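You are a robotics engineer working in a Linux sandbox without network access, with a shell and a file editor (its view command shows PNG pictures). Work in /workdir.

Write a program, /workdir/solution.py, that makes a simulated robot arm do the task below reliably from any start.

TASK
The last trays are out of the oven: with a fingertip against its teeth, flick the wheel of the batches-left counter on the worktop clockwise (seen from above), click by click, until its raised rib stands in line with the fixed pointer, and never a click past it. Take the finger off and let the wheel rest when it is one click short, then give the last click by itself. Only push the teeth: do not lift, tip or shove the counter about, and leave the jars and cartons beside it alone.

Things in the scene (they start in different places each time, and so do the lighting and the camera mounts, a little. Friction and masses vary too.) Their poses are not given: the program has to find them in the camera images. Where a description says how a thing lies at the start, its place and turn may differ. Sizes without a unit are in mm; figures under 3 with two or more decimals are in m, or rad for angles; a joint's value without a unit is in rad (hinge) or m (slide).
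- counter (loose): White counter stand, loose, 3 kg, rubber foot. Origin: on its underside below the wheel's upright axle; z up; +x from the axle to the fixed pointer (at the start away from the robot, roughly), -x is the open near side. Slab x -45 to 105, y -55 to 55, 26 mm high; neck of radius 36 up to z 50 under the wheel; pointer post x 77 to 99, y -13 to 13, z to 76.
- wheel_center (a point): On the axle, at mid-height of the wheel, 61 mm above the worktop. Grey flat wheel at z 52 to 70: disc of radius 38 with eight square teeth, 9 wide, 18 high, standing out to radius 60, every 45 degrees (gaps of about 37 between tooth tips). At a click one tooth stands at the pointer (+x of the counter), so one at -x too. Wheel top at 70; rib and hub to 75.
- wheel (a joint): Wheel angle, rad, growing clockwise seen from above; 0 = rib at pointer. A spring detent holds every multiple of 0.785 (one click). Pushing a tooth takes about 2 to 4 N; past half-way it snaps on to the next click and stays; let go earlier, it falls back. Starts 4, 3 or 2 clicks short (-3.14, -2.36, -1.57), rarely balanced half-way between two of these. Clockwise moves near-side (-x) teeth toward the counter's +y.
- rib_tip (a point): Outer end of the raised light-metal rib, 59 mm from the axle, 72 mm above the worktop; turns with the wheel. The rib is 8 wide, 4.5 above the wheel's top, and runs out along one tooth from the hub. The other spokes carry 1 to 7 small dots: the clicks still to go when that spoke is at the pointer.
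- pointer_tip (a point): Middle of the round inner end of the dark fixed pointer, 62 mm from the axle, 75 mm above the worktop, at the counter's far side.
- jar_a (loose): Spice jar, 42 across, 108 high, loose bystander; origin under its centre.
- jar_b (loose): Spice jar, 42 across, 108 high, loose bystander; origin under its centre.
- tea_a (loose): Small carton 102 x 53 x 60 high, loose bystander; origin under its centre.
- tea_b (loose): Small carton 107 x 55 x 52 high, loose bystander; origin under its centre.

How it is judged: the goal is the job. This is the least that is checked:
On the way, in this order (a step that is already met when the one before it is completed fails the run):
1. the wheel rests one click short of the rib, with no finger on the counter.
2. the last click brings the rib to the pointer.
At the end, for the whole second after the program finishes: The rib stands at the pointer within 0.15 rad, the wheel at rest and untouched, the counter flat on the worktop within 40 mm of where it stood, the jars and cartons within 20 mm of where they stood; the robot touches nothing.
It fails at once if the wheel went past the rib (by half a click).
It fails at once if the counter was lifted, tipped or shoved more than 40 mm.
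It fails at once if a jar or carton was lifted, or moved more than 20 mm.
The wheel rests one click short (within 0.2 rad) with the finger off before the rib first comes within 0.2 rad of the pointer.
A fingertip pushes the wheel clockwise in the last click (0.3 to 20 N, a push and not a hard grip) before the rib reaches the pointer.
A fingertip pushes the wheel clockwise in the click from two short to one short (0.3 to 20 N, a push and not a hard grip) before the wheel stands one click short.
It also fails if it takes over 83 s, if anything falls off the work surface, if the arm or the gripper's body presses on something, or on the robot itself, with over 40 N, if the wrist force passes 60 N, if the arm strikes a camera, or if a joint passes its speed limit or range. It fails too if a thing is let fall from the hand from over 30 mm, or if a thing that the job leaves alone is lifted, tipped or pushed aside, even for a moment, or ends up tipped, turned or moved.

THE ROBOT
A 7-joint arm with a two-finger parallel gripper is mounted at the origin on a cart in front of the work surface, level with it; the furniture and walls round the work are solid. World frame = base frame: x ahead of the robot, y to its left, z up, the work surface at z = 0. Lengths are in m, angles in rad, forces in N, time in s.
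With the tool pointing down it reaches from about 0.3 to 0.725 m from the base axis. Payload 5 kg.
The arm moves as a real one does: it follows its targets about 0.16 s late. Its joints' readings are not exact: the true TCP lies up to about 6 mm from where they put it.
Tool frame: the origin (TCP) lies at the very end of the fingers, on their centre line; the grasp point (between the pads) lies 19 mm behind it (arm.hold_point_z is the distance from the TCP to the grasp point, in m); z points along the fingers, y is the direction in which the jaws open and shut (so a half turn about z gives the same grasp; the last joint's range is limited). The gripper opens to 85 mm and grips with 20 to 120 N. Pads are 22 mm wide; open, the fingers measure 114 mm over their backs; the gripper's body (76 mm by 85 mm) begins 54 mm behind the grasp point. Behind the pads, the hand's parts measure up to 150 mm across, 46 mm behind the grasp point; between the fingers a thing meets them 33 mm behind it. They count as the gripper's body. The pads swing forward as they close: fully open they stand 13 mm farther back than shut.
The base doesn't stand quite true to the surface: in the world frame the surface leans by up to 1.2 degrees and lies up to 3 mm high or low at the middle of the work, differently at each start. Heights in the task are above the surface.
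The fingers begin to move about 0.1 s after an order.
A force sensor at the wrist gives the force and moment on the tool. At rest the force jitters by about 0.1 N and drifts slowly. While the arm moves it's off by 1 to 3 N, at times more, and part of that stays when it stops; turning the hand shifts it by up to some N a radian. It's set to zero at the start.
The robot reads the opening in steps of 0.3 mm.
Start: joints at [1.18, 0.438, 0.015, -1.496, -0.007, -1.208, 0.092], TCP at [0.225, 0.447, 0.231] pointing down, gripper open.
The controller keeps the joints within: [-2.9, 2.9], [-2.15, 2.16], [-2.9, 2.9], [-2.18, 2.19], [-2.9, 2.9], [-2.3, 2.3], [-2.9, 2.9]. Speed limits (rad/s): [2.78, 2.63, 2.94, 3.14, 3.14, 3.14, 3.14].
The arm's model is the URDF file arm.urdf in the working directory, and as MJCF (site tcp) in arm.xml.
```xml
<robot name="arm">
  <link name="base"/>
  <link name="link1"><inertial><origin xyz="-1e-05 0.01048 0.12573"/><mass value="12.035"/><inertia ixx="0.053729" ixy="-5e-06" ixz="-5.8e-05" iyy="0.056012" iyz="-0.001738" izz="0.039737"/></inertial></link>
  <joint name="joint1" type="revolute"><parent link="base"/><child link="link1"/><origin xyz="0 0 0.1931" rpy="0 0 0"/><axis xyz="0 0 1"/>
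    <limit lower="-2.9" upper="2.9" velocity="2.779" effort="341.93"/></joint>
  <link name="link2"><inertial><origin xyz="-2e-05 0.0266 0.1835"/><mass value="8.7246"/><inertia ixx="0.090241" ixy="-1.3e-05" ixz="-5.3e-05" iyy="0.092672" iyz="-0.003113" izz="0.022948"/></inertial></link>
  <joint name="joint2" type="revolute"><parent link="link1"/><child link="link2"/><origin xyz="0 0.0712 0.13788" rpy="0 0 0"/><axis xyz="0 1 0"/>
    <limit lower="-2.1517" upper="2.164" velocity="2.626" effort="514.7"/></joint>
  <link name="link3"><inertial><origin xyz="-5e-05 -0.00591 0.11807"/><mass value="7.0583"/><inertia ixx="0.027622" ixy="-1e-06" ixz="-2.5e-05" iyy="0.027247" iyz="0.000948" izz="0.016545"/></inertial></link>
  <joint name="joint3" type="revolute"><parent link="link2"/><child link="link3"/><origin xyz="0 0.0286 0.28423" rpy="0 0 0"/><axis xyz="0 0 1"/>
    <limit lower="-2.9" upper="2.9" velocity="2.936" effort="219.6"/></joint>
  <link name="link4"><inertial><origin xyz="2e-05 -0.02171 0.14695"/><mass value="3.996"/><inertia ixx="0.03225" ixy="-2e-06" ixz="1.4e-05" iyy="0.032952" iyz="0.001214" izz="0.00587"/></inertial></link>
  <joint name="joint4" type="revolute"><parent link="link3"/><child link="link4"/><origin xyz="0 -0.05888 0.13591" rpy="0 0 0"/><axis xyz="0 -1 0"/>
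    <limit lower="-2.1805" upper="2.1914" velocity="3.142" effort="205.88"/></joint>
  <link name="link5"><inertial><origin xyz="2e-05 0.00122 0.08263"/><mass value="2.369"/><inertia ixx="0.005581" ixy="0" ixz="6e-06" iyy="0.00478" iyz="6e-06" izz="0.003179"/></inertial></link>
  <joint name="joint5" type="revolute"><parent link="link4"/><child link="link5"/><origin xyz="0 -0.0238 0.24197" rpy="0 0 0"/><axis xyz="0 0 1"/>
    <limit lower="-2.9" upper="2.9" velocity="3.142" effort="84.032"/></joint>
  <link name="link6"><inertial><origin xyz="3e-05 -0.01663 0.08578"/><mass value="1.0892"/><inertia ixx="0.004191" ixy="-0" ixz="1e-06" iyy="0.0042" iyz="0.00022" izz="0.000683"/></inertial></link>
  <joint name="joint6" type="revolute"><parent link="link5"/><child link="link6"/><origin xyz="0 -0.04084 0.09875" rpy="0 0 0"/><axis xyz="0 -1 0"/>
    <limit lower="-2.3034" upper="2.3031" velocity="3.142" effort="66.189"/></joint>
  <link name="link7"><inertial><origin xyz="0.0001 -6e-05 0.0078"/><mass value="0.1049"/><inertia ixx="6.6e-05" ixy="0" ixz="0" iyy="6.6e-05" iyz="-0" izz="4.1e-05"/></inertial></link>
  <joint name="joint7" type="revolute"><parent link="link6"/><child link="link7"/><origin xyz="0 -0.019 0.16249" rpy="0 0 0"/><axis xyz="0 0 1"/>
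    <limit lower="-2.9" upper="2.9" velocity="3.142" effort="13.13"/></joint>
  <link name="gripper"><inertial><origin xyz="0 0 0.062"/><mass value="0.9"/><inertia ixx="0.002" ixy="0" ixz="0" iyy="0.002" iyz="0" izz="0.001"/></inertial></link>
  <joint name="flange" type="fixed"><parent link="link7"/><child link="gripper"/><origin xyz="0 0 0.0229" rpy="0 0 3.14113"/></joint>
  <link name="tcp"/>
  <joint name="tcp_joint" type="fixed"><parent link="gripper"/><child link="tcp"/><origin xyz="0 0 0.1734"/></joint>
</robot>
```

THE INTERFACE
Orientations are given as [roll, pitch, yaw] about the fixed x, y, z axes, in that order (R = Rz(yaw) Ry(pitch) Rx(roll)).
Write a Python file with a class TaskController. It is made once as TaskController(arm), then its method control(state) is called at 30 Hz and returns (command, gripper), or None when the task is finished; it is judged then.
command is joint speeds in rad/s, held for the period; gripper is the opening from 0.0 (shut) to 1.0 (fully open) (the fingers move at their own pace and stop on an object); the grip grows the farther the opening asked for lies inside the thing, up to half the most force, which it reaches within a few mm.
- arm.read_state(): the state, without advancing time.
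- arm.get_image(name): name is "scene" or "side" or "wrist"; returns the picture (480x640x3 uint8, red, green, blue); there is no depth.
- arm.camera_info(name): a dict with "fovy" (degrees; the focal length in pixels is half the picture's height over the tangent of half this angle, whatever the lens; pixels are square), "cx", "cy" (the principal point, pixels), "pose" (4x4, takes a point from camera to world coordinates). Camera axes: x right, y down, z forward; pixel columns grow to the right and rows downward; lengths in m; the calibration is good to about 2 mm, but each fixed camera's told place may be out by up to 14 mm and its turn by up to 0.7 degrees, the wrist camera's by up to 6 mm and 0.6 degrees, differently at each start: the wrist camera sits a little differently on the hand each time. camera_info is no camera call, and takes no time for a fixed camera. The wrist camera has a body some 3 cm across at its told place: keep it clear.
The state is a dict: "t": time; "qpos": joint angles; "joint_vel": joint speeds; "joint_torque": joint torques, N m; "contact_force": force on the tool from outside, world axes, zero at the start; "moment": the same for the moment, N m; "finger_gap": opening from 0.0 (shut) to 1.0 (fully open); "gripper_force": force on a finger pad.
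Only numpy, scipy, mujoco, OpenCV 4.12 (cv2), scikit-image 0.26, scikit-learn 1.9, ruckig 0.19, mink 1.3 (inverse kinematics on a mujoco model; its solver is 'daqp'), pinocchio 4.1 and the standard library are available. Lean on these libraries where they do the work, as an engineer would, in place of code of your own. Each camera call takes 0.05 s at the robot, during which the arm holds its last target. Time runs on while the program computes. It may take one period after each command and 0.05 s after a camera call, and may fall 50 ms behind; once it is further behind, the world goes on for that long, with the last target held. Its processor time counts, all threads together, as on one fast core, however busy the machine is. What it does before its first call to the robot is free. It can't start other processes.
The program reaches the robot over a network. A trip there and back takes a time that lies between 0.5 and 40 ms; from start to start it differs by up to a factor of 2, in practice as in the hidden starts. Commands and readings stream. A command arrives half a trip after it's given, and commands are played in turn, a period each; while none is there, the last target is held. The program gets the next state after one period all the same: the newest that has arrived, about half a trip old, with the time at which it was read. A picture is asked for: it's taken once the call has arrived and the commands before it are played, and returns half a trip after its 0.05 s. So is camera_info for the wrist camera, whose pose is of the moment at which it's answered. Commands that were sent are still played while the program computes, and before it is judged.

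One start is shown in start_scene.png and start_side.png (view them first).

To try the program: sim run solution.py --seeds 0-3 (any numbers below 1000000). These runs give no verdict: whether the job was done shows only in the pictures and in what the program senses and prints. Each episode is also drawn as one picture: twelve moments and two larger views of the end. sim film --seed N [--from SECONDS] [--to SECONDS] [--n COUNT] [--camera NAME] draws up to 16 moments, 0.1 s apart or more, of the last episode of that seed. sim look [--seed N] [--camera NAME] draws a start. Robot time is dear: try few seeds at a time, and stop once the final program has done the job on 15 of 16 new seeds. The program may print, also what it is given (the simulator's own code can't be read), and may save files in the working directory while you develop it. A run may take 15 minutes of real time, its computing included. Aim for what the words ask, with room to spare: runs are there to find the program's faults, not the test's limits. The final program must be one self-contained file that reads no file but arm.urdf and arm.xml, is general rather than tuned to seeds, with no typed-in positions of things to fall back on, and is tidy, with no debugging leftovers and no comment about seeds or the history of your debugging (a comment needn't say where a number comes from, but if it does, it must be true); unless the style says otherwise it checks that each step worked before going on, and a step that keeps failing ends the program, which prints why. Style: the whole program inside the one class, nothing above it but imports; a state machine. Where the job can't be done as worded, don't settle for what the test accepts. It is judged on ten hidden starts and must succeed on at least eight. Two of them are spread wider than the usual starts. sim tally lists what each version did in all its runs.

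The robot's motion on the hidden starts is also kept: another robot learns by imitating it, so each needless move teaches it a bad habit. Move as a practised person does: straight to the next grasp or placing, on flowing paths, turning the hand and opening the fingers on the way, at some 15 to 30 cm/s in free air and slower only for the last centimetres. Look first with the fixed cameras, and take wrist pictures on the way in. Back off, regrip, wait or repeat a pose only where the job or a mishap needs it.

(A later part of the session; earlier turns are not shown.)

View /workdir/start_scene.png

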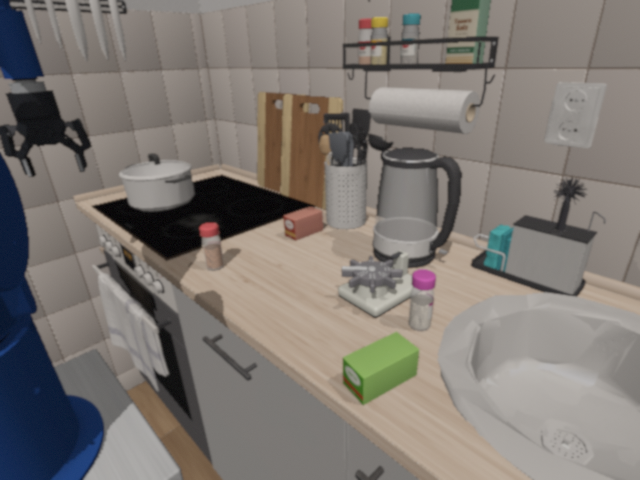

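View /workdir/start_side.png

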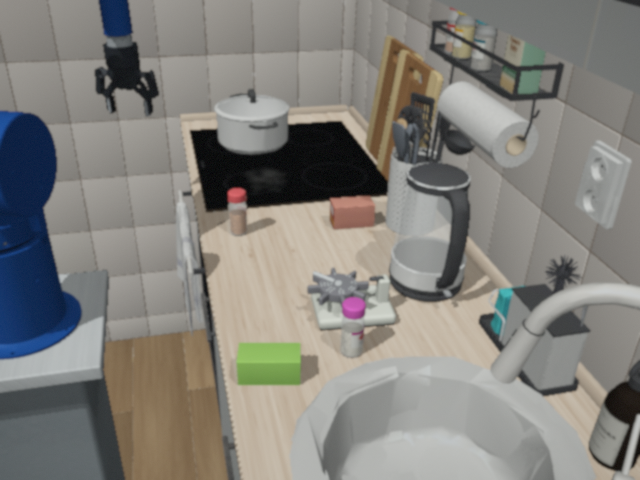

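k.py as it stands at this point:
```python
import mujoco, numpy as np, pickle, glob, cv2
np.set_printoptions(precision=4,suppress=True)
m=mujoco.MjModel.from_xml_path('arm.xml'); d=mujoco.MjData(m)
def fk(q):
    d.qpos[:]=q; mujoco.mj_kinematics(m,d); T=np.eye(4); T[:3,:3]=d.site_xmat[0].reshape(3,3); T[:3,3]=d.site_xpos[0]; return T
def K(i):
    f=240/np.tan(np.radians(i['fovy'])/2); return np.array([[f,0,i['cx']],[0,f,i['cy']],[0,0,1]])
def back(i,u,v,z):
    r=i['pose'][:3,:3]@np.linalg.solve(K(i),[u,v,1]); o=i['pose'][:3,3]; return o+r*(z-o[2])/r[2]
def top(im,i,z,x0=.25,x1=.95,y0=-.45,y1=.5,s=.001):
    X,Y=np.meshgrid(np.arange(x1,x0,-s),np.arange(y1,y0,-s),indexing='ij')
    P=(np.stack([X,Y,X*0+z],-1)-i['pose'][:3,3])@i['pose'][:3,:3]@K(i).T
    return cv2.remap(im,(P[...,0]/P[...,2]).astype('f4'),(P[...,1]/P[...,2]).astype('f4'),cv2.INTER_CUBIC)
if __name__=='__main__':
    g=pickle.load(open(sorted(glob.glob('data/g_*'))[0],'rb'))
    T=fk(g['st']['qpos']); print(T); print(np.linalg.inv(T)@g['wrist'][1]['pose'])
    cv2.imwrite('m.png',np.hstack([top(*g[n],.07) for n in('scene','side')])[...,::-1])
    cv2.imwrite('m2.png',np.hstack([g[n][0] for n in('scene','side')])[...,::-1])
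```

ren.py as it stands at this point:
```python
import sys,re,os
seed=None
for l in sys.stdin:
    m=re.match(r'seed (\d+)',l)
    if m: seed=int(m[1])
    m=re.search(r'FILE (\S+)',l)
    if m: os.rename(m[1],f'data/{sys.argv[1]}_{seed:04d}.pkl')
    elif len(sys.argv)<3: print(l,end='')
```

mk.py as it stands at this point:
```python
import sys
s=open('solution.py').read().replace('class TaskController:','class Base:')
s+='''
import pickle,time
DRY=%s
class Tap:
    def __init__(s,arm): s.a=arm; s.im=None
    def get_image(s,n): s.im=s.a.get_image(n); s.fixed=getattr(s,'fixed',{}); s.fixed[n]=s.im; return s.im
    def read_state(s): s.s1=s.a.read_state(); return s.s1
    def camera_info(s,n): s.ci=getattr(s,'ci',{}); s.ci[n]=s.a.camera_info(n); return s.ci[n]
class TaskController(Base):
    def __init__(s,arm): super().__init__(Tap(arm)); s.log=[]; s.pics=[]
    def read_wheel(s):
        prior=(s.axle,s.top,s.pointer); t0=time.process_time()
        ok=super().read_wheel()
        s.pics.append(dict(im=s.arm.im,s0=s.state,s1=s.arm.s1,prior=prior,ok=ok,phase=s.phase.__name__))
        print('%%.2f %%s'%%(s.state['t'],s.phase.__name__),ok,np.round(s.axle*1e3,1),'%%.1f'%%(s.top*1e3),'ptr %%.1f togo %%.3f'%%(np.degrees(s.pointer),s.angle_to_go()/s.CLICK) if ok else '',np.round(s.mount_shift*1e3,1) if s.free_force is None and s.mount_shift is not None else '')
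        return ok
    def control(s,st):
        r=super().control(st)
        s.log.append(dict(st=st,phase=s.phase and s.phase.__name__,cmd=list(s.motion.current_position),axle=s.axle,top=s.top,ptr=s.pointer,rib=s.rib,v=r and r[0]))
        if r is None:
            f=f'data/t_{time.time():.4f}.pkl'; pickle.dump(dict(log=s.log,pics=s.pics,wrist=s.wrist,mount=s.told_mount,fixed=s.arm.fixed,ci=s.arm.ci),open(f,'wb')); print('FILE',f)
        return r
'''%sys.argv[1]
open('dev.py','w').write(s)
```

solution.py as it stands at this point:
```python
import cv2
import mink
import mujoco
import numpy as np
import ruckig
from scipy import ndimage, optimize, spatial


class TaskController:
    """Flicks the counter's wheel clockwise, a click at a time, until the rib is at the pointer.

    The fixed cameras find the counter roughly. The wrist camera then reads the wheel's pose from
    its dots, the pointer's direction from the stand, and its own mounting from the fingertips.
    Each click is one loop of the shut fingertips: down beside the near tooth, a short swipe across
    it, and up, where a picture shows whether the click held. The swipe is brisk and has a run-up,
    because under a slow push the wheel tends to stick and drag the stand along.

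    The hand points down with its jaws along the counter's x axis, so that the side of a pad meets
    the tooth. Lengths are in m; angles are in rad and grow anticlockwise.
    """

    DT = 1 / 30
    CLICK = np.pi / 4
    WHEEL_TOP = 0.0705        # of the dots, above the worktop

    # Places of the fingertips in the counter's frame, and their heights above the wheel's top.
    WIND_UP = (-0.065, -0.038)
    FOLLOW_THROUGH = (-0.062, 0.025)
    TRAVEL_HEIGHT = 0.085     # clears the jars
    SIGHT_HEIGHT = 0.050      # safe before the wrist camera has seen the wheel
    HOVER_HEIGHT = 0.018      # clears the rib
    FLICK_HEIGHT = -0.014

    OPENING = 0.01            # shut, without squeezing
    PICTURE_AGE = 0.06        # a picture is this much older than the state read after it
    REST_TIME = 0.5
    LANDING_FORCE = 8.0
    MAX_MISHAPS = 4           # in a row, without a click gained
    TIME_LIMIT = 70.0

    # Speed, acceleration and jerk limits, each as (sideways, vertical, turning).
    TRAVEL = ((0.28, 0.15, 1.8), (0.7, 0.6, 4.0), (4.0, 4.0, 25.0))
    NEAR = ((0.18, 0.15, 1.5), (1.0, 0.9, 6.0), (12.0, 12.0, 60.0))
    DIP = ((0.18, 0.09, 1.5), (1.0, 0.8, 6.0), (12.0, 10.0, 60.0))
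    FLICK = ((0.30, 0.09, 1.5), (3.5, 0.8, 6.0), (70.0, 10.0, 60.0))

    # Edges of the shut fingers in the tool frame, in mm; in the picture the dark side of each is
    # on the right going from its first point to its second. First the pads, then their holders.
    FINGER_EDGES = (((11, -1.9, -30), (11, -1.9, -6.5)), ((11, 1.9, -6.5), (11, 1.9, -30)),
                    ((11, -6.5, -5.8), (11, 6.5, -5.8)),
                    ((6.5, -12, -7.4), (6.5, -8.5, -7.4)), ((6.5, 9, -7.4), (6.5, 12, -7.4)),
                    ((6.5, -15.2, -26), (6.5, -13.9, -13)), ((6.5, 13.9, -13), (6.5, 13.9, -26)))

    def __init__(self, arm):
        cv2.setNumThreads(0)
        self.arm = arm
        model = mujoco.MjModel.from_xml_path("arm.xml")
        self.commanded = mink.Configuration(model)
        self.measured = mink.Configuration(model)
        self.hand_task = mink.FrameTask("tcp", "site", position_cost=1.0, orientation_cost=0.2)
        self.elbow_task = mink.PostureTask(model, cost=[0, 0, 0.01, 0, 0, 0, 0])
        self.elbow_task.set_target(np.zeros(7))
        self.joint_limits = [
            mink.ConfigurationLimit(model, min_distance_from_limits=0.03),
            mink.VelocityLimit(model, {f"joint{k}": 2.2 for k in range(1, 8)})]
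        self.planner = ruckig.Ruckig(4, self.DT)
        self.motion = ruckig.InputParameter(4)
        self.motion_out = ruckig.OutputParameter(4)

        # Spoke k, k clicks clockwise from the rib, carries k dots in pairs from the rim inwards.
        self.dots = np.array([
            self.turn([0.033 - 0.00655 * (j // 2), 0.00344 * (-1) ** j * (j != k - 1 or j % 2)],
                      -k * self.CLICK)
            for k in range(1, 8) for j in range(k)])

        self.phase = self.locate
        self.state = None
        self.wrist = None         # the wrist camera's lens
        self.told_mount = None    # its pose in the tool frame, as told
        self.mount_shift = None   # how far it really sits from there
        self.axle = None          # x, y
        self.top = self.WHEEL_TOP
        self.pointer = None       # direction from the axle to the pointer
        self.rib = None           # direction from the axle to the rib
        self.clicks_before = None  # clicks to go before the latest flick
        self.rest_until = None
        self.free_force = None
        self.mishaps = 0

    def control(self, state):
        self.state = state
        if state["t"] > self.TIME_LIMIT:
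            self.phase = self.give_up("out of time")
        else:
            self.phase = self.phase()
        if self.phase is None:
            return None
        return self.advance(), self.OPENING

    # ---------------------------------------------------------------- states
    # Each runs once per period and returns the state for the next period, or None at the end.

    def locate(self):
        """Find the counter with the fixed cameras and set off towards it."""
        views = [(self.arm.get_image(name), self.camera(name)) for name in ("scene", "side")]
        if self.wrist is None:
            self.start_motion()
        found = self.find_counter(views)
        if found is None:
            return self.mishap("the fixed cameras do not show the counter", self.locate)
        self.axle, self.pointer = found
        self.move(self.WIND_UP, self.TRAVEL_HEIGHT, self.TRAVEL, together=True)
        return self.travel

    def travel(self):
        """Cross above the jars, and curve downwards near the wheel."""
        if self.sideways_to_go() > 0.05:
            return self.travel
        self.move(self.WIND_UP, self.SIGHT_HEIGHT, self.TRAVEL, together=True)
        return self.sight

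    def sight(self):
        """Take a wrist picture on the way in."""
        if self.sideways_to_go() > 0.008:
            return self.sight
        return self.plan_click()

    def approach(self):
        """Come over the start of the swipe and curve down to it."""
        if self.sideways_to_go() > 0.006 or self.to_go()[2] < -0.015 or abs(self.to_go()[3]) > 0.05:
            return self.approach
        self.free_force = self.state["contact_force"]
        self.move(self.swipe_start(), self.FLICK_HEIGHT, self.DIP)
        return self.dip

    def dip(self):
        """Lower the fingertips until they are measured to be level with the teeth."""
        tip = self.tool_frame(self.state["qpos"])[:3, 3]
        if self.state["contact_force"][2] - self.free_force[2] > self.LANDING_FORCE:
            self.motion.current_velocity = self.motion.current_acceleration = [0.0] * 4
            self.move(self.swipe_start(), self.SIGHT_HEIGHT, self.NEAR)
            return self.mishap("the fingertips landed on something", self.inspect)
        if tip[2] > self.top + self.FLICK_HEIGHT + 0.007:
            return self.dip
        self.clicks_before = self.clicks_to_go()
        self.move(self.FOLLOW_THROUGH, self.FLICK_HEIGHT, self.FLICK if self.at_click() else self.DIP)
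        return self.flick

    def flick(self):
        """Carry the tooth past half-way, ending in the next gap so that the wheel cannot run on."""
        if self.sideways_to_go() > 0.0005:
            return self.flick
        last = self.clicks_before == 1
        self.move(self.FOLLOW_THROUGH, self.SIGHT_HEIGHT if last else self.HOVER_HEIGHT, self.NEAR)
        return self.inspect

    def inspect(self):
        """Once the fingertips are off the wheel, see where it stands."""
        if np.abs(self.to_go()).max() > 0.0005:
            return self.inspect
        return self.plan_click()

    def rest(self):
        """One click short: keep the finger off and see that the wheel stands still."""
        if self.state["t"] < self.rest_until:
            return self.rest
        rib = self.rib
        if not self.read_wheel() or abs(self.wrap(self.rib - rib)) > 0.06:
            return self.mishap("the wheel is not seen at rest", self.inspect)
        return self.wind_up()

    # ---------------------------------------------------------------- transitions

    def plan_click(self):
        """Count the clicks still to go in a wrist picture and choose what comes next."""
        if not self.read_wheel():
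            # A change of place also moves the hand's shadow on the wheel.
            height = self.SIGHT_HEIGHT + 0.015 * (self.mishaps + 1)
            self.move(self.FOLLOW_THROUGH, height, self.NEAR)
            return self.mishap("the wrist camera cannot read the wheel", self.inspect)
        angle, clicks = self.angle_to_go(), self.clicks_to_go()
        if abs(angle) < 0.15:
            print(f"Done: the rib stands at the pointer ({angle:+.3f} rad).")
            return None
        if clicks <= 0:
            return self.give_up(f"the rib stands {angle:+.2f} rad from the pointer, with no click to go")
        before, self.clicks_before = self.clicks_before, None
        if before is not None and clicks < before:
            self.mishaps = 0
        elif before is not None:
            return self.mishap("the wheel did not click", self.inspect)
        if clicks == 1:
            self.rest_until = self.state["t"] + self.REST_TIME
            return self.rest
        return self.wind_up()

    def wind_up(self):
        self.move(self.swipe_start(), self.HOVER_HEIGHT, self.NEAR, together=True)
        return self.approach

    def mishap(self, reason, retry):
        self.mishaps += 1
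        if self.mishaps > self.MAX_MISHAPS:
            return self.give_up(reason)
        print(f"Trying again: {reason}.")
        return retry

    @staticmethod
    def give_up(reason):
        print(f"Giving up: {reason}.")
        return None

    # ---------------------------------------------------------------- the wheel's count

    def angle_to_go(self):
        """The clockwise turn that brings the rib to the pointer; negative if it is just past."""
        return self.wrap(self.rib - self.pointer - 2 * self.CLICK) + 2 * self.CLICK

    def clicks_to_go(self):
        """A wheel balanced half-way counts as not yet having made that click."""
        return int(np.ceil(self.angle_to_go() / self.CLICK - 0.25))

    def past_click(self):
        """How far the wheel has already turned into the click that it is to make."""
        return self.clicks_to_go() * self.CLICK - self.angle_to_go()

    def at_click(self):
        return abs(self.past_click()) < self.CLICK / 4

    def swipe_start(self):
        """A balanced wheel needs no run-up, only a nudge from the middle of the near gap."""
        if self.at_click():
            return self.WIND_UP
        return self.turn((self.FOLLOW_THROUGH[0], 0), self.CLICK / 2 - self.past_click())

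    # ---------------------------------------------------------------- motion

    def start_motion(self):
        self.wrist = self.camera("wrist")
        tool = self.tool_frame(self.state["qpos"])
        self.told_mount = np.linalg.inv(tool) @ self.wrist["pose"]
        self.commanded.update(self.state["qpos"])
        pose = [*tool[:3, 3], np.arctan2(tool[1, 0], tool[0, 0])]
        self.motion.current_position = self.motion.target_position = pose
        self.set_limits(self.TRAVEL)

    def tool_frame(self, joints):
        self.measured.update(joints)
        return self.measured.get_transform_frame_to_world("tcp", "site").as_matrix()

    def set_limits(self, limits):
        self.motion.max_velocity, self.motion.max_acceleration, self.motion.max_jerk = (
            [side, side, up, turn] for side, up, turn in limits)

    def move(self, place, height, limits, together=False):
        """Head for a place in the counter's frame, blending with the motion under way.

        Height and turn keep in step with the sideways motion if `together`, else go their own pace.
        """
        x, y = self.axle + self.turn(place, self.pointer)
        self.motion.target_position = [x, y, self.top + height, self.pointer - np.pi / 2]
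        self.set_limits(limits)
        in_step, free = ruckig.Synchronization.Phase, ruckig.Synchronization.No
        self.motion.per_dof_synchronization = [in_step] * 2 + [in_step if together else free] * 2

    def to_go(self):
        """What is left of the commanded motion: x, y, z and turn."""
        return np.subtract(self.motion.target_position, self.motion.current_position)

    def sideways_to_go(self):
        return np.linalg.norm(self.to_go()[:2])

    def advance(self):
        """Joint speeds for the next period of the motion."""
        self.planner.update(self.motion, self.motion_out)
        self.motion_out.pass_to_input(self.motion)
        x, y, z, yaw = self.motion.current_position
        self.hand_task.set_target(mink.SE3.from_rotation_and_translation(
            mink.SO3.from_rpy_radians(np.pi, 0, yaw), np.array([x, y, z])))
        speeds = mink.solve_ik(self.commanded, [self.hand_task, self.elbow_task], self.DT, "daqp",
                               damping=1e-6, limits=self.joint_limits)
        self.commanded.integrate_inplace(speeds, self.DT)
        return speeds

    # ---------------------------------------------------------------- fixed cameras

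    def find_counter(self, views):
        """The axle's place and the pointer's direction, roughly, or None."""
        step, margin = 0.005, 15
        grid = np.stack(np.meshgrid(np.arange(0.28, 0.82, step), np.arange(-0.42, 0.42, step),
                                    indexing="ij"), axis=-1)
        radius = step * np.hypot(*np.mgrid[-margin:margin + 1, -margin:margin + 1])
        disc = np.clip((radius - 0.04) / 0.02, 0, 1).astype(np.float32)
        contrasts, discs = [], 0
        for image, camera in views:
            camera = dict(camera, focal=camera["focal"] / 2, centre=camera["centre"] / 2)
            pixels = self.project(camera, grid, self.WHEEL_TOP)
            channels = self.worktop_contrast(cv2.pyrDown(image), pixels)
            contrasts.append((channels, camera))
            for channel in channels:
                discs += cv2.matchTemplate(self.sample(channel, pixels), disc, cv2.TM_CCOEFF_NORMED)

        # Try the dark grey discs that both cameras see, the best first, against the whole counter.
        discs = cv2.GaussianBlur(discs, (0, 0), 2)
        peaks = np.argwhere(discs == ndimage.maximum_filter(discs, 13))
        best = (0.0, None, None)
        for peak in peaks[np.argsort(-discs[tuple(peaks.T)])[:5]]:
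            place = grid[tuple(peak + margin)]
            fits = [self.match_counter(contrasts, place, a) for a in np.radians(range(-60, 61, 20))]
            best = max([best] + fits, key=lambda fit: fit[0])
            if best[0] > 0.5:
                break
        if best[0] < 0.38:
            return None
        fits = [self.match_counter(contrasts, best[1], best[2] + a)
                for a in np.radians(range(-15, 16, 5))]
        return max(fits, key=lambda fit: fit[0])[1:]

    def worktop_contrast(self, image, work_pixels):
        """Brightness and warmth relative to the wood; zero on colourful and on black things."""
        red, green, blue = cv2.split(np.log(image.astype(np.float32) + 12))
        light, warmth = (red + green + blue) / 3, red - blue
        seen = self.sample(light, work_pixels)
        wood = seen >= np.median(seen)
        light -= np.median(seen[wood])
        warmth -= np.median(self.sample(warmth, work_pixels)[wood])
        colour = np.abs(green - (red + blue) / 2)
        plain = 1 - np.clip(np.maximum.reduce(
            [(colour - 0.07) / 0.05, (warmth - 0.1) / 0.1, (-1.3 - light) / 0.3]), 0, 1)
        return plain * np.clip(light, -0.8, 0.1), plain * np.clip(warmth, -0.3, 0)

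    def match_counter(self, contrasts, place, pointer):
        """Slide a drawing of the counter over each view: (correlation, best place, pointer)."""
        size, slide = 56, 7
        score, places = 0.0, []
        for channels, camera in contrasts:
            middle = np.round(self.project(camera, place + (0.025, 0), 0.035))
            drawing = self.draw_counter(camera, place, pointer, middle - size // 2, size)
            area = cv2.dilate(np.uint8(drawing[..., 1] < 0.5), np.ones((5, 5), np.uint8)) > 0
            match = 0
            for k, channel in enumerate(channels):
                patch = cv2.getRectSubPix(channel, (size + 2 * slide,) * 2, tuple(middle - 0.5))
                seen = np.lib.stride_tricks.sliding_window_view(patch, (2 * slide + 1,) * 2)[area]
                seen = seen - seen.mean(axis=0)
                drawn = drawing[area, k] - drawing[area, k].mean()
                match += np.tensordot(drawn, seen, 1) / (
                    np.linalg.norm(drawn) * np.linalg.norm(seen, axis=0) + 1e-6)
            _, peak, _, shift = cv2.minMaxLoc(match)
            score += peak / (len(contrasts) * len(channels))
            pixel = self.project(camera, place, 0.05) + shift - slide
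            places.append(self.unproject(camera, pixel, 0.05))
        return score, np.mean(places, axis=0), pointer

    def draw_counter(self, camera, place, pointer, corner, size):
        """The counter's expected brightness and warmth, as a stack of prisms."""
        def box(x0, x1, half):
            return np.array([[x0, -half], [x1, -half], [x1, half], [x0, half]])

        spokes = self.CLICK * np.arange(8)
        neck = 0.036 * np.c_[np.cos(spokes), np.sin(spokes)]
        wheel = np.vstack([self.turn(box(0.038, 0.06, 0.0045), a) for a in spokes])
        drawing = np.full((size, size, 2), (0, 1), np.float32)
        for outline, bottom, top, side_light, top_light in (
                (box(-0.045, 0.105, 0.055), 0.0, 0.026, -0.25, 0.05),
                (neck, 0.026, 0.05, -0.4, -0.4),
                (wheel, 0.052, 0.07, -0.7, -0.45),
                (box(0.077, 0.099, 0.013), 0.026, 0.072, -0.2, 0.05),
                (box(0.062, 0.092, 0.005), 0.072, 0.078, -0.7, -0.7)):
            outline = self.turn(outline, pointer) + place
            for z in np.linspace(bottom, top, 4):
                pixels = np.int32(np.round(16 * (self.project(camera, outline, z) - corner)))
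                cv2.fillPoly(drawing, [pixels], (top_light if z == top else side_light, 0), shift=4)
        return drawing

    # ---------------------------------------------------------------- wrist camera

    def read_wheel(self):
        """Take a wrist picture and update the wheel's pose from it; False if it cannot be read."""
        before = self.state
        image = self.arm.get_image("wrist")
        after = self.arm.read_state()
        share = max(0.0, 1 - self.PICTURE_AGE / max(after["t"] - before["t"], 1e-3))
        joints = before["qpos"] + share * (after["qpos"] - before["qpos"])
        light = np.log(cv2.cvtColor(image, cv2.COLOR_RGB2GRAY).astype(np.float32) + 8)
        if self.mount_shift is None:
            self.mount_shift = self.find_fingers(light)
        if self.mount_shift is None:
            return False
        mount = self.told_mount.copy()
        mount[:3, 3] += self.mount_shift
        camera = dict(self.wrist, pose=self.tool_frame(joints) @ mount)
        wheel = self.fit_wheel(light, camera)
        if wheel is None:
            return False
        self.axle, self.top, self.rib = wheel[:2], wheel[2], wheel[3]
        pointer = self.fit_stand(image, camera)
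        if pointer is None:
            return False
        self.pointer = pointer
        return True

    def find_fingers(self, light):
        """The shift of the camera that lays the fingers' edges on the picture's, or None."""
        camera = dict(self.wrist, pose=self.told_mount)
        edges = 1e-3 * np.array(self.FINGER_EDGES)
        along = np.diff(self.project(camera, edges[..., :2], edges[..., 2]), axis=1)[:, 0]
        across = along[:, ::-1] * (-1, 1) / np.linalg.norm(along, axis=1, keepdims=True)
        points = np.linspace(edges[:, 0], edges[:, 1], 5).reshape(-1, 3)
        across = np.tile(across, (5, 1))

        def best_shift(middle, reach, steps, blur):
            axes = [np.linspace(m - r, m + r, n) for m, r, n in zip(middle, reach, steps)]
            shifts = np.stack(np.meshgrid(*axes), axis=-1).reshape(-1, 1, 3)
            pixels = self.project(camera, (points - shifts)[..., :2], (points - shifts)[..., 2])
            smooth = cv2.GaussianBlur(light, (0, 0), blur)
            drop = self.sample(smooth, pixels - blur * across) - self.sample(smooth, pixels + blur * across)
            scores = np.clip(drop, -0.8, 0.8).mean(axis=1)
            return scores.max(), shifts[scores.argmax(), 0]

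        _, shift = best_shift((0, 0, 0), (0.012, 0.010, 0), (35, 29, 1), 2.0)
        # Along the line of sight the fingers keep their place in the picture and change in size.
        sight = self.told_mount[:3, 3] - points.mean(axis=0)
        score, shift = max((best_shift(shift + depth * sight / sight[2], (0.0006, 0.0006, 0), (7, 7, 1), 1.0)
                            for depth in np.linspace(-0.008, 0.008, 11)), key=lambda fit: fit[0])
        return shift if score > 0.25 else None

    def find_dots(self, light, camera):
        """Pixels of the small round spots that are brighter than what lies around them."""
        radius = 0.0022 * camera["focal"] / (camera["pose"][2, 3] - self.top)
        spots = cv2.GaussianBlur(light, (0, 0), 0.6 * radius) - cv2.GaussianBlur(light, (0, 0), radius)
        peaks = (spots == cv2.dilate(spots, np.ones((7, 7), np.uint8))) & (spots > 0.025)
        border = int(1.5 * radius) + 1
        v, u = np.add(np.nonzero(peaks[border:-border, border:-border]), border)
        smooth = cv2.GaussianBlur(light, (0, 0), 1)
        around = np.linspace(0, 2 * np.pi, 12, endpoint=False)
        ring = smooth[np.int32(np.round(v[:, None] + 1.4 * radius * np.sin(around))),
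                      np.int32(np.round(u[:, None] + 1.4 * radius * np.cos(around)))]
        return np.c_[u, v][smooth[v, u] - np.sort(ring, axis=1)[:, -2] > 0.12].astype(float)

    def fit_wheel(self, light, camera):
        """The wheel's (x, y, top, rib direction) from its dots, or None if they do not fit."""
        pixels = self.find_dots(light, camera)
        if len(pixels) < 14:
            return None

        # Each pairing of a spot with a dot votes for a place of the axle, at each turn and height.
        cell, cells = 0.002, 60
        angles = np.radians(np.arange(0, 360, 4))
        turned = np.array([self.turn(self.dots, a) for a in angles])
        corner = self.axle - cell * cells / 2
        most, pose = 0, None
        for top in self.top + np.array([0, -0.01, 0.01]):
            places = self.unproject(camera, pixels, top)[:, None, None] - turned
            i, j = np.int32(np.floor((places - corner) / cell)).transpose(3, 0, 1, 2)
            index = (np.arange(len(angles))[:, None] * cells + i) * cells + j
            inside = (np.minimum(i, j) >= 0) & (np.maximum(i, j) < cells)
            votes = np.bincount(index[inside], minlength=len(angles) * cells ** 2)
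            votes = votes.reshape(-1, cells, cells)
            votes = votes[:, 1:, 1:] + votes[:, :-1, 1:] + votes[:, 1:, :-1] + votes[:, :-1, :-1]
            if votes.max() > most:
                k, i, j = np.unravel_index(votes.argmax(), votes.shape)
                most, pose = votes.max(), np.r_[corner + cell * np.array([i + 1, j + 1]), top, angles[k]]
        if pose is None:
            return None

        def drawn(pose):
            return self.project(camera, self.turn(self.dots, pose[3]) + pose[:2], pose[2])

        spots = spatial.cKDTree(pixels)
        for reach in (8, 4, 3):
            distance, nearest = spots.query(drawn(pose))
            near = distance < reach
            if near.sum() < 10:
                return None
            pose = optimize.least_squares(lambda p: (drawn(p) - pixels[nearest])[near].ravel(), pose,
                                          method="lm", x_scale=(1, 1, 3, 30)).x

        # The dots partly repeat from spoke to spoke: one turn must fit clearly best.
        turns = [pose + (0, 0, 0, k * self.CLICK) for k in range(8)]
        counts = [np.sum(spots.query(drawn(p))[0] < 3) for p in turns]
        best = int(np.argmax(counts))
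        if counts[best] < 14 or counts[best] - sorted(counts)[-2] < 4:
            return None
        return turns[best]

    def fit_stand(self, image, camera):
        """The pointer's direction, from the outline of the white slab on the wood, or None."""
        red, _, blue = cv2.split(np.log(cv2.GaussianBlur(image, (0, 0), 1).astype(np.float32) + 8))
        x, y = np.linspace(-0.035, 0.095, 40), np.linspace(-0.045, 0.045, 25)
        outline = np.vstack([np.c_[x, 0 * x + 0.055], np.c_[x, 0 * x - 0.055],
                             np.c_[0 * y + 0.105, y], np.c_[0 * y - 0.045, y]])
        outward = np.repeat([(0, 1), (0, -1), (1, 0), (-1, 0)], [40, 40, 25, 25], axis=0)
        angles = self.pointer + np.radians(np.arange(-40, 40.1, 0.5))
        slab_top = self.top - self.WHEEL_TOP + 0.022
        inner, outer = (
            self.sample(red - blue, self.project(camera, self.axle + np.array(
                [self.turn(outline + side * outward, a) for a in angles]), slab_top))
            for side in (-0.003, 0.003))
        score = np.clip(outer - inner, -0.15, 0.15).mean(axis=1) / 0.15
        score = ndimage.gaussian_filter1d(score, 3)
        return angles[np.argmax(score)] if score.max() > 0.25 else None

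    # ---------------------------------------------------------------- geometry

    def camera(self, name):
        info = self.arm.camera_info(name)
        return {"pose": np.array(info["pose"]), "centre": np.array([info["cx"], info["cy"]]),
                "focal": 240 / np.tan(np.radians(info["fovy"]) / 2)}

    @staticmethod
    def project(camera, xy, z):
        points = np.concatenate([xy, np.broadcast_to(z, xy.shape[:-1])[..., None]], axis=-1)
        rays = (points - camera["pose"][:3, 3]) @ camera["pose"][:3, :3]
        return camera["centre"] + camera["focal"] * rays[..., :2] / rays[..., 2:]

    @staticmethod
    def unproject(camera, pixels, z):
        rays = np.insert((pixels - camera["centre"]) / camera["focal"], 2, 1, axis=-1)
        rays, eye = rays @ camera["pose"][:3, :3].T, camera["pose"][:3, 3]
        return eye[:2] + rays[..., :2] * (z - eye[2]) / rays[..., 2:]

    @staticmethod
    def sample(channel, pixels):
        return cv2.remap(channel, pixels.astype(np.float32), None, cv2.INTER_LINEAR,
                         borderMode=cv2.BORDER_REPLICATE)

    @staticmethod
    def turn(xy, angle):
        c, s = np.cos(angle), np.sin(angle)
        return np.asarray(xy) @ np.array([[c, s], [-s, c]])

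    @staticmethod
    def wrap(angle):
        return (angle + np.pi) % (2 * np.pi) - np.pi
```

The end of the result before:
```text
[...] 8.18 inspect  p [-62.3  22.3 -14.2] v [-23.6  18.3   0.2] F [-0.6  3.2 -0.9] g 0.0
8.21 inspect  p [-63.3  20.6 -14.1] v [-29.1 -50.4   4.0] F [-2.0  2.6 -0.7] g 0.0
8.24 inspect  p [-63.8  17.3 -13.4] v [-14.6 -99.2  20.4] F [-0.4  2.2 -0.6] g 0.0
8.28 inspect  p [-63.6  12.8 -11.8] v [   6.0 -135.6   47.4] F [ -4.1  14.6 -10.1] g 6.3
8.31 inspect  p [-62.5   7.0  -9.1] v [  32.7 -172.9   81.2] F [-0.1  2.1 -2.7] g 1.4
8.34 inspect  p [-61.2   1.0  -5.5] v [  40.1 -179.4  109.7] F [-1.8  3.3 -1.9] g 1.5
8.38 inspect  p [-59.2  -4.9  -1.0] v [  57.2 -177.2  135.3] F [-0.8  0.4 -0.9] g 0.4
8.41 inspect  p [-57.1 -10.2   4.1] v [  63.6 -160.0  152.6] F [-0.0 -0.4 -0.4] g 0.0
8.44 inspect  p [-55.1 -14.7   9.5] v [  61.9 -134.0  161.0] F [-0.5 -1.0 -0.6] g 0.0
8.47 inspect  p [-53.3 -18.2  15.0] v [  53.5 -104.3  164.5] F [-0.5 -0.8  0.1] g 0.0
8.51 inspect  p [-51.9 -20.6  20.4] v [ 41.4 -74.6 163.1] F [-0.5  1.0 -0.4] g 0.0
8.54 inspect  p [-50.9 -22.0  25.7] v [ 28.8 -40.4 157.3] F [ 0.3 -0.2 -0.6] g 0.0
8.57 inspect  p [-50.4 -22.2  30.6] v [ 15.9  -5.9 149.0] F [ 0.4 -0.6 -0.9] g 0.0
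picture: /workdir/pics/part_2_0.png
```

```bash
cd /workdir; python - <<'E'
s=open('solution.py').read()
def between(a,b,new):
    global s
    i=s.index(a); j=s.index(b,i); s=s[:i]+new+s[j:]
def rep(a,b):
    global s
    assert a in s,a; s=s.replace(a,b)
between('    # Speed, acceleration and jerk limits','    # Edges of the shut','''    # Speed, acceleration and jerk limits of the sideways motions and of the hand's turn.
    TRAVEL = (0.28, 0.7, 4.0)
    NEAR = (0.18, 1.0, 12.0)
    FLICK = (0.30, 3.5, 70.0)
    NUDGE = (0.09, 1.0, 12.0)
    TURN = (1.8, 4.0, 25.0)

''')
between('        self.planner = ruckig','        # Spoke k','''
        # Separate planners, so that the hand can rise or sink while it carries on sideways.
        self.sideways = ruckig.InputParameter(3)   # x, y, yaw
        self.sideways.synchronization = ruckig.Synchronization.Phase
        self.vertical = ruckig.InputParameter(1)
        self.vertical.max_acceleration, self.vertical.max_jerk = [0.9], [12.0]
        self.planners = [(ruckig.Ruckig(n, self.DT), motion, ruckig.OutputParameter(n))
                         for motion, n in ((self.sideways, 3), (self.vertical, 1))]

''')
rep("        self.move(self.WIND_UP, self.TRAVEL_HEIGHT, self.TRAVEL, together=True)\n","        self.move_to(self.WIND_UP, self.TRAVEL)\n        self.height_to(self.TRAVEL_HEIGHT, speed=0.045)\n")
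rep("self.move(self.WIND_UP, self.SIGHT_HEIGHT, self.TRAVEL, together=True)","self.height_to(self.SIGHT_HEIGHT, speed=0.1)")
rep("if self.sideways_to_go() > 0.006 or self.to_go()[2] < -0.015 or abs(self.to_go()[3]) > 0.05:","if self.sideways_to_go() > 0.006 or self.height_to_go() > 0.015:")
rep("self.move(self.swipe_start(), self.FLICK_HEIGHT, self.DIP)","self.height_to(self.FLICK_HEIGHT, speed=0.09)")
rep('''            self.motion.current_velocity = self.motion.current_acceleration = [0.0] * 4
            self.move(self.swipe_start(), self.SIGHT_HEIGHT, self.NEAR)
''','''            self.vertical.current_velocity = self.vertical.current_acceleration = [0.0]
            self.height_to(self.SIGHT_HEIGHT)
''')
rep("if tip[2] > self.top + self.FLICK_HEIGHT + 0.007:","if tip[2] > self.top - 0.003:")
rep("self.move(self.FOLLOW_THROUGH, self.FLICK_HEIGHT, self.FLICK if self.at_click() else self.DIP)","self.move_to(self.FOLLOW_THROUGH, self.FLICK if self.at_click() else self.NUDGE)")
rep('''        last = self.clicks_before == 1
        self.move(self.FOLLOW_THROUGH, self.SIGHT_HEIGHT if last else self.HOVER_HEIGHT, self.NEAR)
''','''        self.height_to(self.SIGHT_HEIGHT if self.clicks_before == 1 else self.HOVER_HEIGHT)
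''')
rep("if np.abs(self.to_go()).max() > 0.0005:","if max(self.sideways_to_go(), self.height_to_go()) > 0.0005:")
rep('''            height = self.SIGHT_HEIGHT + 0.015 * (self.mishaps + 1)
            self.move(self.FOLLOW_THROUGH, height, self.NEAR)
''','''            self.move_to(self.FOLLOW_THROUGH, self.NEAR)
            self.height_to(self.SIGHT_HEIGHT + 0.015 * (self.mishaps + 1))
''')
rep("        self.move(self.swipe_start(), self.HOVER_HEIGHT, self.NEAR, together=True)\n","        self.move_to(self.swipe_start(), self.NEAR)\n        self.height_to(self.HOVER_HEIGHT)\n")
between("        pose = [*tool[:3, 3]","    def tool_frame",'''        self.sideways.current_position = [*tool[:2, 3], np.arctan2(tool[1, 0], tool[0, 0])]
        self.vertical.current_position = [tool[2, 3]]

''')
between("    def set_limits","        self.hand_task.set_target",'''    def move_to(self, place, limits):
        """Head for a place in the counter's frame, blending with the motion under way."""
        x, y = self.axle + self.turn(place, self.pointer)
        self.sideways.target_position = [x, y, self.pointer - np.pi / 2]
        self.sideways.max_velocity, self.sideways.max_acceleration, self.sideways.max_jerk = (
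            [side, side, turn] for side, turn in zip(limits, self.TURN))

    def height_to(self, height, speed=0.15):
        self.vertical.target_position = [self.top + height]
        self.vertical.max_velocity = [speed]

    def sideways_to_go(self):
        return np.hypot(*np.subtract(self.sideways.target_position, self.sideways.current_position)[:2])

    def height_to_go(self):
        return abs(self.vertical.target_position[0] - self.vertical.current_position[0])

    def advance(self):
        """Joint speeds for the next period of the motion."""
        if self.axle is None:
            return np.zeros(7)
        for planner, motion, step in self.planners:
            planner.update(motion, step)
            step.pass_to_input(motion)
        (x, y, yaw), (z,) = self.sideways.current_position, self.vertical.current_position
''')
open('solution.py','w').write(s)
m=open('mk.py').read().replace("cmd=list(s.motion.current_position)","cmd=list(s.sideways.current_position)+list(s.vertical.current_position)")
open('mk.py','w').write(m)
E
cat > sm.py <<'E'
from k import *
import sys
# one line per flick, in the counter's frame
for fn in sys.argv[1:]:
    g=pickle.load(open(fn,'rb')); L=g['log']; P=np.array([fk(l['st']['qpos'])[:3,3] for l in L]); T=np.array([l['st']['t'] for l in L]); G=np.array([l['st']['gripper_force'] for l in L]); ph=[l['phase'] for l in L]
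    for i in range(1,len(L)):
        if ph[i]=='flick' and ph[i-1]!='flick':
            l=L[i]; a=l['ptr']; B=np.array([[np.cos(a),np.sin(a),0],[-np.sin(a),np.cos(a),0],[0,0,1]]); p=(P-np.r_[l['axle'],l['top']])@B.T*1e3
            j=i+np.argmax(G[i:i+25]>.05); e=min(i+32,len(L)-1); k=i+np.argmax(p[i:e,1]); n=next(m for m in range(i+10,len(L)) if ph[m] not in('flick','inspect'))
            print(fn[-8:-4],'dip x %.1f y %.1f'%tuple(p[i+1,:2]),'| touch',p[j].round(0),'v %3.0f'%(np.linalg.norm(p[j]-p[j-1])/(T[j]-T[j-1])),'| xmax %.1f ymax %.1f'%(p[i:k+1,0].max(),p[k,1]),'| moved %.1f'%(1e3*np.linalg.norm(L[n]['axle']-l['axle'])),'g',' '.join('%.1f'%x for x in G[i-6:e] if x>.05))
E
python mk.py False; sim run dev.py --seeds 0-7 | python ren.py r | grep -v -e drawn -e printed; python sm.py data/r_000[0-7].pkl
```

```text
seed 0: ran (7.75 s, 0.05 s of it while the program computed)
  peaks (forces smoothed over 0.04 s; joint_speed as a share of its limit): {'wrist_N': 4.01, 'joint_speed': 0.39}
    2.23 sight True [490.5  32.3] 72.8 ptr -18.0 togo 2.006 [ 1.6 -0.8  1.6]
    3.87 inspect True [490.4  31. ] 70.7 ptr -17.0 togo 0.985 
    4.39 rest True [490.8  31.1] 72.0 ptr -17.0 togo 0.983 
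    6.38 inspect True [490.9  31.2] 71.7 ptr -17.5 togo -0.005 
    Done: the rib stands at the pointer (-0.004 rad).
seed 1: ran (11.61 s, 0.05 s of it while the program computed)
  peaks (forces smoothed over 0.04 s; joint_speed as a share of its limit): {'wrist_N': 3.67, 'joint_speed': 0.28}
    2.17 sight True [576.   57.8] 71.4 ptr 2.0 togo 3.479 [ 1.7  4.7 -1.6]
    4.09 inspect True [578.   54.4] 69.6 ptr 3.0 togo 3.010 
    5.92 inspect True [578.   54.5] 71.1 ptr 3.0 togo 2.007 
    7.72 inspect True [578.   54.5] 71.1 ptr 3.5 togo 0.993 
    8.22 rest True [577.9  54.5] 71.8 ptr 3.0 togo 1.003 
    10.25 inspect True [577.7  54.7] 70.7 ptr 3.0 togo 0.008 
    Done: the rib stands at the pointer (+0.006 rad).
seed 2: ran (9.48 s)
  peaks (forces smoothed over 0.04 s; joint_speed as a share of its limit): {'wrist_N': 5.01, 'joint_speed': 0.4}
    2.32 sight True [544.   39.1] 70.4 ptr -35.0 togo 3.026 [ 4.1 -0.1 -3.2]
    3.94 inspect True [544.7  37.3] 69.6 ptr -34.0 togo 1.993 
    5.67 inspect True [545.   37.4] 71.2 ptr -34.0 togo 0.996 
    6.17 rest True [544.6  37.5] 70.8 ptr -34.0 togo 0.994 
    8.12 inspect True [544.3  37.6] 70.6 ptr -33.5 togo -0.015 
    Done: the rib stands at the pointer (-0.012 rad).
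seed 3: ran (11.34 s)
  peaks (forces smoothed over 0.04 s; joint_speed as a share of its limit): {'wrist_N': 4.29, 'joint_speed': 0.38}
    2.12 sight True [525.3  49.4] 70.9 ptr -9.0 togo 3.999 [-0.9  0.4  0. ]
    3.82 inspect True [526.9  46.8] 67.8 ptr -9.0 togo 2.979 
    5.64 inspect True [527.1  46.7] 67.3 ptr -9.0 togo 1.981 
    7.43 inspect True [526.9  46.5] 67.6 ptr -9.0 togo 0.982 
    7.96 rest True [527.3  46.7] 68.6 ptr -9.0 togo 0.983 
    9.98 inspect True [527.2  46.9] 67.9 ptr -9.5 togo -0.003 
    Done: the rib stands at the pointer (-0.002 rad).
seed 4: ran (9.55 s)
  peaks (forces smoothed over 0.04 s; joint_speed as a share of its limit): {'wrist_N': 4.68, 'joint_speed': 0.41}
    2.19 sight True [602.1 135.4] 71.2 ptr -17.0 togo 3.001 [-2.6  0.9 -4.8]
    3.85 inspect True [603.4 132.2] 69.7 ptr -15.5 togo 1.949 
    5.67 inspect True [603.4 132.6] 69.7 ptr -16.0 togo 0.956 
    6.20 rest True [603.7 132.7] 70.9 ptr -16.5 togo 0.969 
    8.19 inspect True [603.7 133. ] 69.6 ptr -16.0 togo -0.044 
    Done: the rib stands at the pointer (-0.035 rad).
seed 5: ran (10.97 s)
  peaks (forces smoothed over 0.04 s; joint_speed as a share of its limit): {'wrist_N': 4.37, 'joint_speed': 0.36}
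    1.86 sight True [524.2 155. ] 73.1 ptr 19.5 togo 3.947 [-5.1 -0.6 -3.2]
    3.55 inspect True [525.7 152.8] 70.2 ptr 19.5 togo 2.930 
    5.34 inspect True [525.8 152.8] 70.2 ptr 19.5 togo 1.931 
    7.10 inspect True [525.9 152.8] 70.0 ptr 19.5 togo 0.927 
    7.62 rest True [525.9 152.9] 71.8 ptr 19.0 togo 0.940 
    9.62 inspect True [525.7 153. ] 71.0 ptr 18.5 togo -0.045 
    Done: the rib stands at the pointer (-0.036 rad).
seed 6: ran (7.7 s)
  peaks (forces smoothed over 0.04 s; joint_speed as a share of its limit): {'wrist_N': 3.69, 'joint_speed': 0.35}
    2.12 sight True [557.8  19.9] 75.5 ptr -12.0 togo 2.013 [-0.2 -1.1  1.6]
    3.77 inspect True [558.6  17.2] 73.4 ptr -13.0 togo 1.020 
    4.30 rest True [558.8  17.3] 74.7 ptr -12.5 togo 1.009 
    6.33 inspect True [558.9  17.5] 74.3 ptr -12.0 togo -0.000 
    Done: the rib stands at the pointer (-0.000 rad).
seed 7: ran (11.38 s, 0.07 s of it while the program computed)
  peaks (forces smoothed over 0.04 s; joint_speed as a share of its limit): {'wrist_N': 4.17, 'joint_speed': 0.37}
    1.98 sight True [564.8 181.8] 77.3 ptr 2.5 togo 3.498 [-0.4  2.3 -1.6]
    3.88 inspect True [567.2 179.3] 74.1 ptr 3.0 togo 2.975 
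    5.70 inspect True [567.5 179.4] 74.8 ptr 3.0 togo 1.975 
    7.50 inspect True [567.4 179.3] 75.1 ptr 3.0 togo 0.976 
    8.00 rest True [567.2 179.4] 75.8 ptr 3.0 togo 0.976 
    10.03 inspect True [566.9 179.5] 75.2 ptr 3.0 togo -0.026 
    Done: the rib stands at the pointer (-0.021 rad).
8 run
0000 dip x -64.5 y -37.4 | touch [-63. -17. -14.] v 252 | xmax -59.5 ymax 25.8 | moved 1.4 g 1.4 1.7 1.0 0.4 0.4
0000 dip x -64.7 y -38.3 | touch [-62.  -9. -14.] v 274 | xmax -60.1 ymax 23.3 | moved 0.1 g 2.7 0.9 1.0 0.1
0001 dip x -61.7 y 0.6 | touch [-63.   8. -15.] v  80 | xmax -61.3 ymax 26.6 | moved 3.9 g 0.3 0.1
0001 dip x -65.1 y -39.2 | touch [-66. -10. -15.] v 257 | xmax -60.6 ymax 25.5 | moved 0.0 g 2.0 1.4 0.4 0.1
0001 dip x -65.1 y -39.9 | touch [-66.  -9. -15.] v 259 | xmax -62.1 ymax 26.8 | moved 0.1 g 1.9 0.9 0.5 0.1
0001 dip x -64.4 y -38.8 | touch [-66.  -8. -15.] v 259 | xmax -62.1 ymax 26.8 | moved 0.2 g 1.3 1.2 1.1 0.4 0.1
0002 dip x -64.6 y -37.1 | touch [-61. -13. -13.] v 289 | xmax -57.8 ymax 26.0 | moved 1.9 g 2.6 1.9 1.1 0.1
0002 dip x -65.2 y -37.4 | touch [-60. -14. -13.] v 292 | xmax -57.4 ymax 25.2 | moved 0.3 g 3.6 1.7 1.2 0.4
0002 dip x -65.2 y -37.4 | touch [-60. -14. -13.] v 294 | xmax -57.4 ymax 23.1 | moved 0.3 g 3.6 1.6 1.3 0.1
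0003 dip x -64.3 y -38.0 | touch [-63.  -8. -14.] v 269 | xmax -59.8 ymax 25.3 | moved 3.1 g 1.2 1.4 0.8 0.4
0003 dip x -64.6 y -39.6 | touch [-63.  -7. -14.] v 273 | xmax -60.1 ymax 26.5 | moved 0.2 g 1.9 1.2 0.6 0.4 0.1
0003 dip x -64.7 y -38.8 | touch [-63.  -7. -14.] v 273 | xmax -60.1 ymax 26.5 | moved 0.2 g 2.1 1.2 0.4 0.6
0003 dip x -64.5 y -38.8 | touch [-63.  -8. -14.] v 273 | xmax -61.3 ymax 25.9 | moved 0.2 g 1.7 1.0 1.0
0004 dip x -64.6 y -37.3 | touch [-60. -18. -14.] v 239 | xmax -58.5 ymax 24.5 | moved 3.4 g 0.2 1.3 1.0 0.5 0.3
0004 dip x -64.6 y -38.1 | touch [-60.  -9. -13.] v 276 | xmax -58.4 ymax 25.2 | moved 0.3 g 1.4 1.4 0.7 0.3
0004 dip x -65.1 y -36.5 | touch [-61.  -8. -13.] v 276 | xmax -59.0 ymax 25.5 | moved 0.2 g 1.4 0.9 0.5 0.1
0005 dip x -64.3 y -37.6 | touch [-65. -11. -15.] v 257 | xmax -59.1 ymax 23.9 | moved 2.7 g 1.6 1.6 1.3 0.6 0.1
0005 dip x -63.4 y -38.7 | touch [-64.  -9. -15.] v 263 | xmax -59.2 ymax 24.8 | moved 0.1 g 1.7 1.2 0.5 0.5 0.2
0005 dip x -63.8 y -38.8 | touch [-64.  -7. -15.] v 263 | xmax -62.4 ymax 26.4 | moved 0.1 g 1.8 1.2 0.3 0.2
0005 dip x -64.5 y -38.8 | touch [-64.  -7. -15.] v 269 | xmax -62.1 ymax 26.5 | moved 0.2 g 1.6 1.1 0.1 0.3
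0006 dip x -64.6 y -37.3 | touch [-62. -11. -14.] v 262 | xmax -59.5 ymax 24.7 | moved 2.8 g 2.4 0.9 0.9
0006 dip x -64.2 y -39.2 | touch [-63.  -8. -14.] v 274 | xmax -61.0 ymax 26.8 | moved 0.2 g 1.6 1.1 0.5 0.1
0007 dip x -60.4 y 0.2 | touch [-63.  11. -14.] v  99 | xmax -59.3 ymax 26.5 | moved 3.5 g 0.4 0.2 0.1
0007 dip x -64.4 y -39.7 | touch [-62.  -9. -14.] v 271 | xmax -60.1 ymax 25.9 | moved 0.3 g 1.7 1.4 0.9 0.1
0007 dip x -64.4 y -38.7 | touch [-63.  -7. -14.] v 268 | xmax -60.4 ymax 27.1 | moved 0.1 g 2.8 0.9 0.6 0.4
0007 dip x -64.4 y -38.7 | touch [-63.  -9. -14.] v 266 | xmax -60.6 ymax 25.2 | moved 0.4 g 2.0 1.3 0.6 0.1
```

```bash
cd /workdir; python - <<'E'
s=open('solution.py').read()
def rep(a,b):
    global s
    assert a in s,a; s=s.replace(a,b)
rep("FOLLOW_THROUGH = (-0.062, 0.025)","FOLLOW_THROUGH = (-0.059, 0.025)")
rep("SIGHT_HEIGHT = 0.050","SIGHT_HEIGHT = 0.055")
rep('''        x, y = self.axle + self.turn(place, self.pointer)
        self.sideways.target_position = [x, y, self.pointer - np.pi / 2]
''','''        heading = self.pointer
        if self.rib is not None and self.at_click():
            heading -= self.past_click()   # the teeth show it more exactly than the stand does
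        x, y = self.axle + self.turn(place, heading)
        self.sideways.target_position = [x, y, heading - np.pi / 2]
''')
open('solution.py','w').write(s)
E
cat > off2.py <<'E'
from k import *
import sys,time
src=open('solution.py').read().replace("        best = int(np.argmax(counts))","        best = int(np.argmax(counts)); self.dbg=sorted(counts)[-2:]").replace("        return angles[np.argmax(score)] if","        self.ss=score.max()\n        return angles[np.argmax(score)] if").replace("        return shift if score","        self.fs=score\n        return shift if score")
exec(src); TC=TaskController
class Arm:
    def get_image(s,n): return s.im
    def read_state(s): return s.s1
a=Arm(); rng=np.random.default_rng(0)
def run(g,age=None,deg=None):
    t=TC(a); t.wrist,t.told_mount=g['wrist'],g['mount']; out=[]
    if age: t.PICTURE_AGE=age
    for p in g['pics']:
        t.axle,t.top,t.pointer=p['prior']; a.im,a.s1,t.state=p['im'] if deg is None else deg(p['im']),p['s1'],p['s0']; t.dbg=t.ss=None
        ok=t.read_wheel(); out.append((ok,np.r_[t.axle,t.top],t.dbg,t.ss,t.angle_to_go()/t.CLICK if ok else None,p['phase']))
    return out,getattr(t,'fs',0)
G=[pickle.load(open(f,'rb')) for f in sorted(glob.glob(sys.argv[1]))]
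for age in (.06,.05,.04):
    E=[];I=[]
    for g in G:
        o,_=run(g,age); ref=[x for x in o if x[5]=='rest'][0][1]; E.append(o[0][1]-ref); I.append(o[-1][1]-ref)
    print(age,'sight',np.mean(E,0)*1e3,np.abs(E).max(0)*1e3,'last',np.mean(I,0)*1e3)
base=[run(g) for g in G]
for o,fs in base: print('fing %.2f'%fs,[(x[2] and tuple(map(int,x[2])),x[3] and round(float(x[3]),2)) for x in o])
for name,deg in dict(blur=lambda i:cv2.blur(i,(7,1)),dim=lambda i:np.clip(i*.4+rng.normal(0,2,i.shape),0,255).astype('u1'),bright=lambda i:np.clip(i*1.5,0,255).astype('u1'),haze=lambda i:(i*.6+70).astype('u1')).items():
    n=f=w=0
    for g,(b,_) in zip(G,base):
        for x,y in zip(run(g,deg=deg)[0],b):
            n+=1; f+=not x[0]; w+=bool(x[0] and y[0] and (abs(x[4]-y[4])>.15 or np.abs(x[1]-y[1]).max()>.004))
    print(name,n,'unread',f,'wrong',w)
E
OMP_NUM_THREADS=1 python off2.py 'data/r_000[0-7].pkl'
python - <<'E'
from k import *
from solution import TaskController as TC
class A:
    def camera_info(s,n): return dict(pose=np.eye(4),cx=0,cy=0,fovy=50)
for x,y,yaw in [(.44,0,0),(.42,0,0),(.44,-.2,-55),(.44,.25,45),(.66,.25,-55),(.66,-.2,45),(.5,-.2,-60)]:
    t=TC(A()); t.state={'qpos':np.array([1.18,.438,.015,-1.496,-.007,-1.208,.092])}; t.start_motion(); t.axle=np.array([x,y]); t.pointer=np.radians(yaw); Q=[];V=[];err=0;tilt=0
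    for pl,lim,h,sp,n in((t.WIND_UP,t.TRAVEL,.085,.045,100),(t.WIND_UP,t.NEAR,-.014,.15,40),(t.FOLLOW_THROUGH,t.FLICK,-.014,.1,20)):
        t.move_to(pl,lim); t.height_to(h,sp)
        for i in range(n):
            V.append(t.advance()); Q.append(t.commanded.q.copy()); T=fk(Q[-1]); err=max(err,np.linalg.norm(T[:3,3]-[*t.sideways.current_position[:2],*t.vertical.current_position])); tilt=max(tilt,np.degrees(np.arccos(min(1,-T[2,2]))))
    print(x,y,yaw,'err mm %.1f tilt %.1f'%(err*1e3,tilt),np.abs(Q).max(0).round(2),np.abs(V).max(0).round(2))
E
```

```text
0.06 sight [-1.4486  2.3357  0.776 ] [2.426  3.2852 2.2529] last [-0.1281  0.156  -0.6544]
0.05 sight [-0.5261  0.3497  0.3065] [1.2108 1.252  1.9974] last [-0.0264  0.1778  0.3242]
0.04 sight [ 0.551  -1.9817 -0.2536] [1.1401 3.621  1.6871] last [0.0828 0.2003 1.4567]
fing 0.73 [((17, 27), 0.73), ((16, 24), 0.5), ((18, 25), 0.59), ((18, 27), 0.62)]
fing 0.54 [((18, 28), 0.67), ((18, 28), 0.55), ((18, 27), 0.52), ((18, 27), 0.53), ((18, 27), 0.59), ((17, 27), 0.62)]
fing 0.75 [((18, 28), 0.68), ((18, 27), 0.54), ((17, 25), 0.53), ((17, 27), 0.59), ((17, 26), 0.65)]
fing 0.65 [((18, 27), 0.51), ((17, 24), 0.46), ((16, 24), 0.46), ((16, 23), 0.45), ((17, 25), 0.5), ((18, 26), 0.54)]
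fing 0.60 [((18, 28), 0.51), ((18, 27), 0.31), ((18, 27), 0.32), ((18, 28), 0.38), ((18, 28), 0.4)]
fing 0.74 [((18, 28), 0.54), ((18, 28), 0.37), ((18, 26), 0.36), ((18, 26), 0.36), ((17, 26), 0.4), ((17, 27), 0.47)]
fing 0.76 [((18, 28), 0.58), ((18, 27), 0.45), ((18, 27), 0.52), ((18, 28), 0.53)]
fing 0.67 [((18, 27), 0.63), ((18, 28), 0.49), ((19, 28), 0.5), ((17, 27), 0.5), ((17, 26), 0.57), ((18, 28), 0.61)]
blur 42 unread 0 wrong 25
dim 42 unread 0 wrong 0
bright 42 unread 26 wrong 0
haze 42 unread 21 wrong 0
0.44 0 0 err mm 0.1 tilt 0.0 [1.19 0.49 0.   2.1  0.   1.21 1.75] [0.85 0.35 0.44 0.66 0.2  0.47 1.07]
0.42 0 0 err mm 0.1 tilt 0.0 [1.19 0.46 0.03 2.15 0.03 1.21 1.76] [0.87 0.43 0.44 0.68 0.23 0.49 1.1 ]
0.44 -0.2 -55 err mm 0.2 tilt 0.0 [1.19 0.59 0.01 2.15 0.   1.21 2.32] [1.02 0.38 0.44 0.72 0.2  0.44 1.24]
0.44 0.25 45 err mm 0.2 tilt 0.0 [1.19 0.6  0.   1.9  0.   1.21 1.42] [0.86 0.27 0.44 0.41 0.2  0.4  1.16]
0.66 0.25 -55 err mm 1.7 tilt 0.5 [1.19 1.34 0.58 1.51 0.58 1.4  2.87] [0.71 1.3  2.12 2.2  1.92 1.27 1.53]
0.66 -0.2 45 err mm 0.4 tilt 0.0 [1.19 1.09 0.   1.84 0.   1.46 0.5 ] [0.78 0.92 0.44 1.97 0.2  1.05 0.37]
0.5 -0.2 -60 err mm 0.2 tilt 0.0 [1.19 0.69 0.   2.04 0.   1.21 2.43] [0.82 0.41 0.44 0.85 0.2  0.45 1.24]
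```

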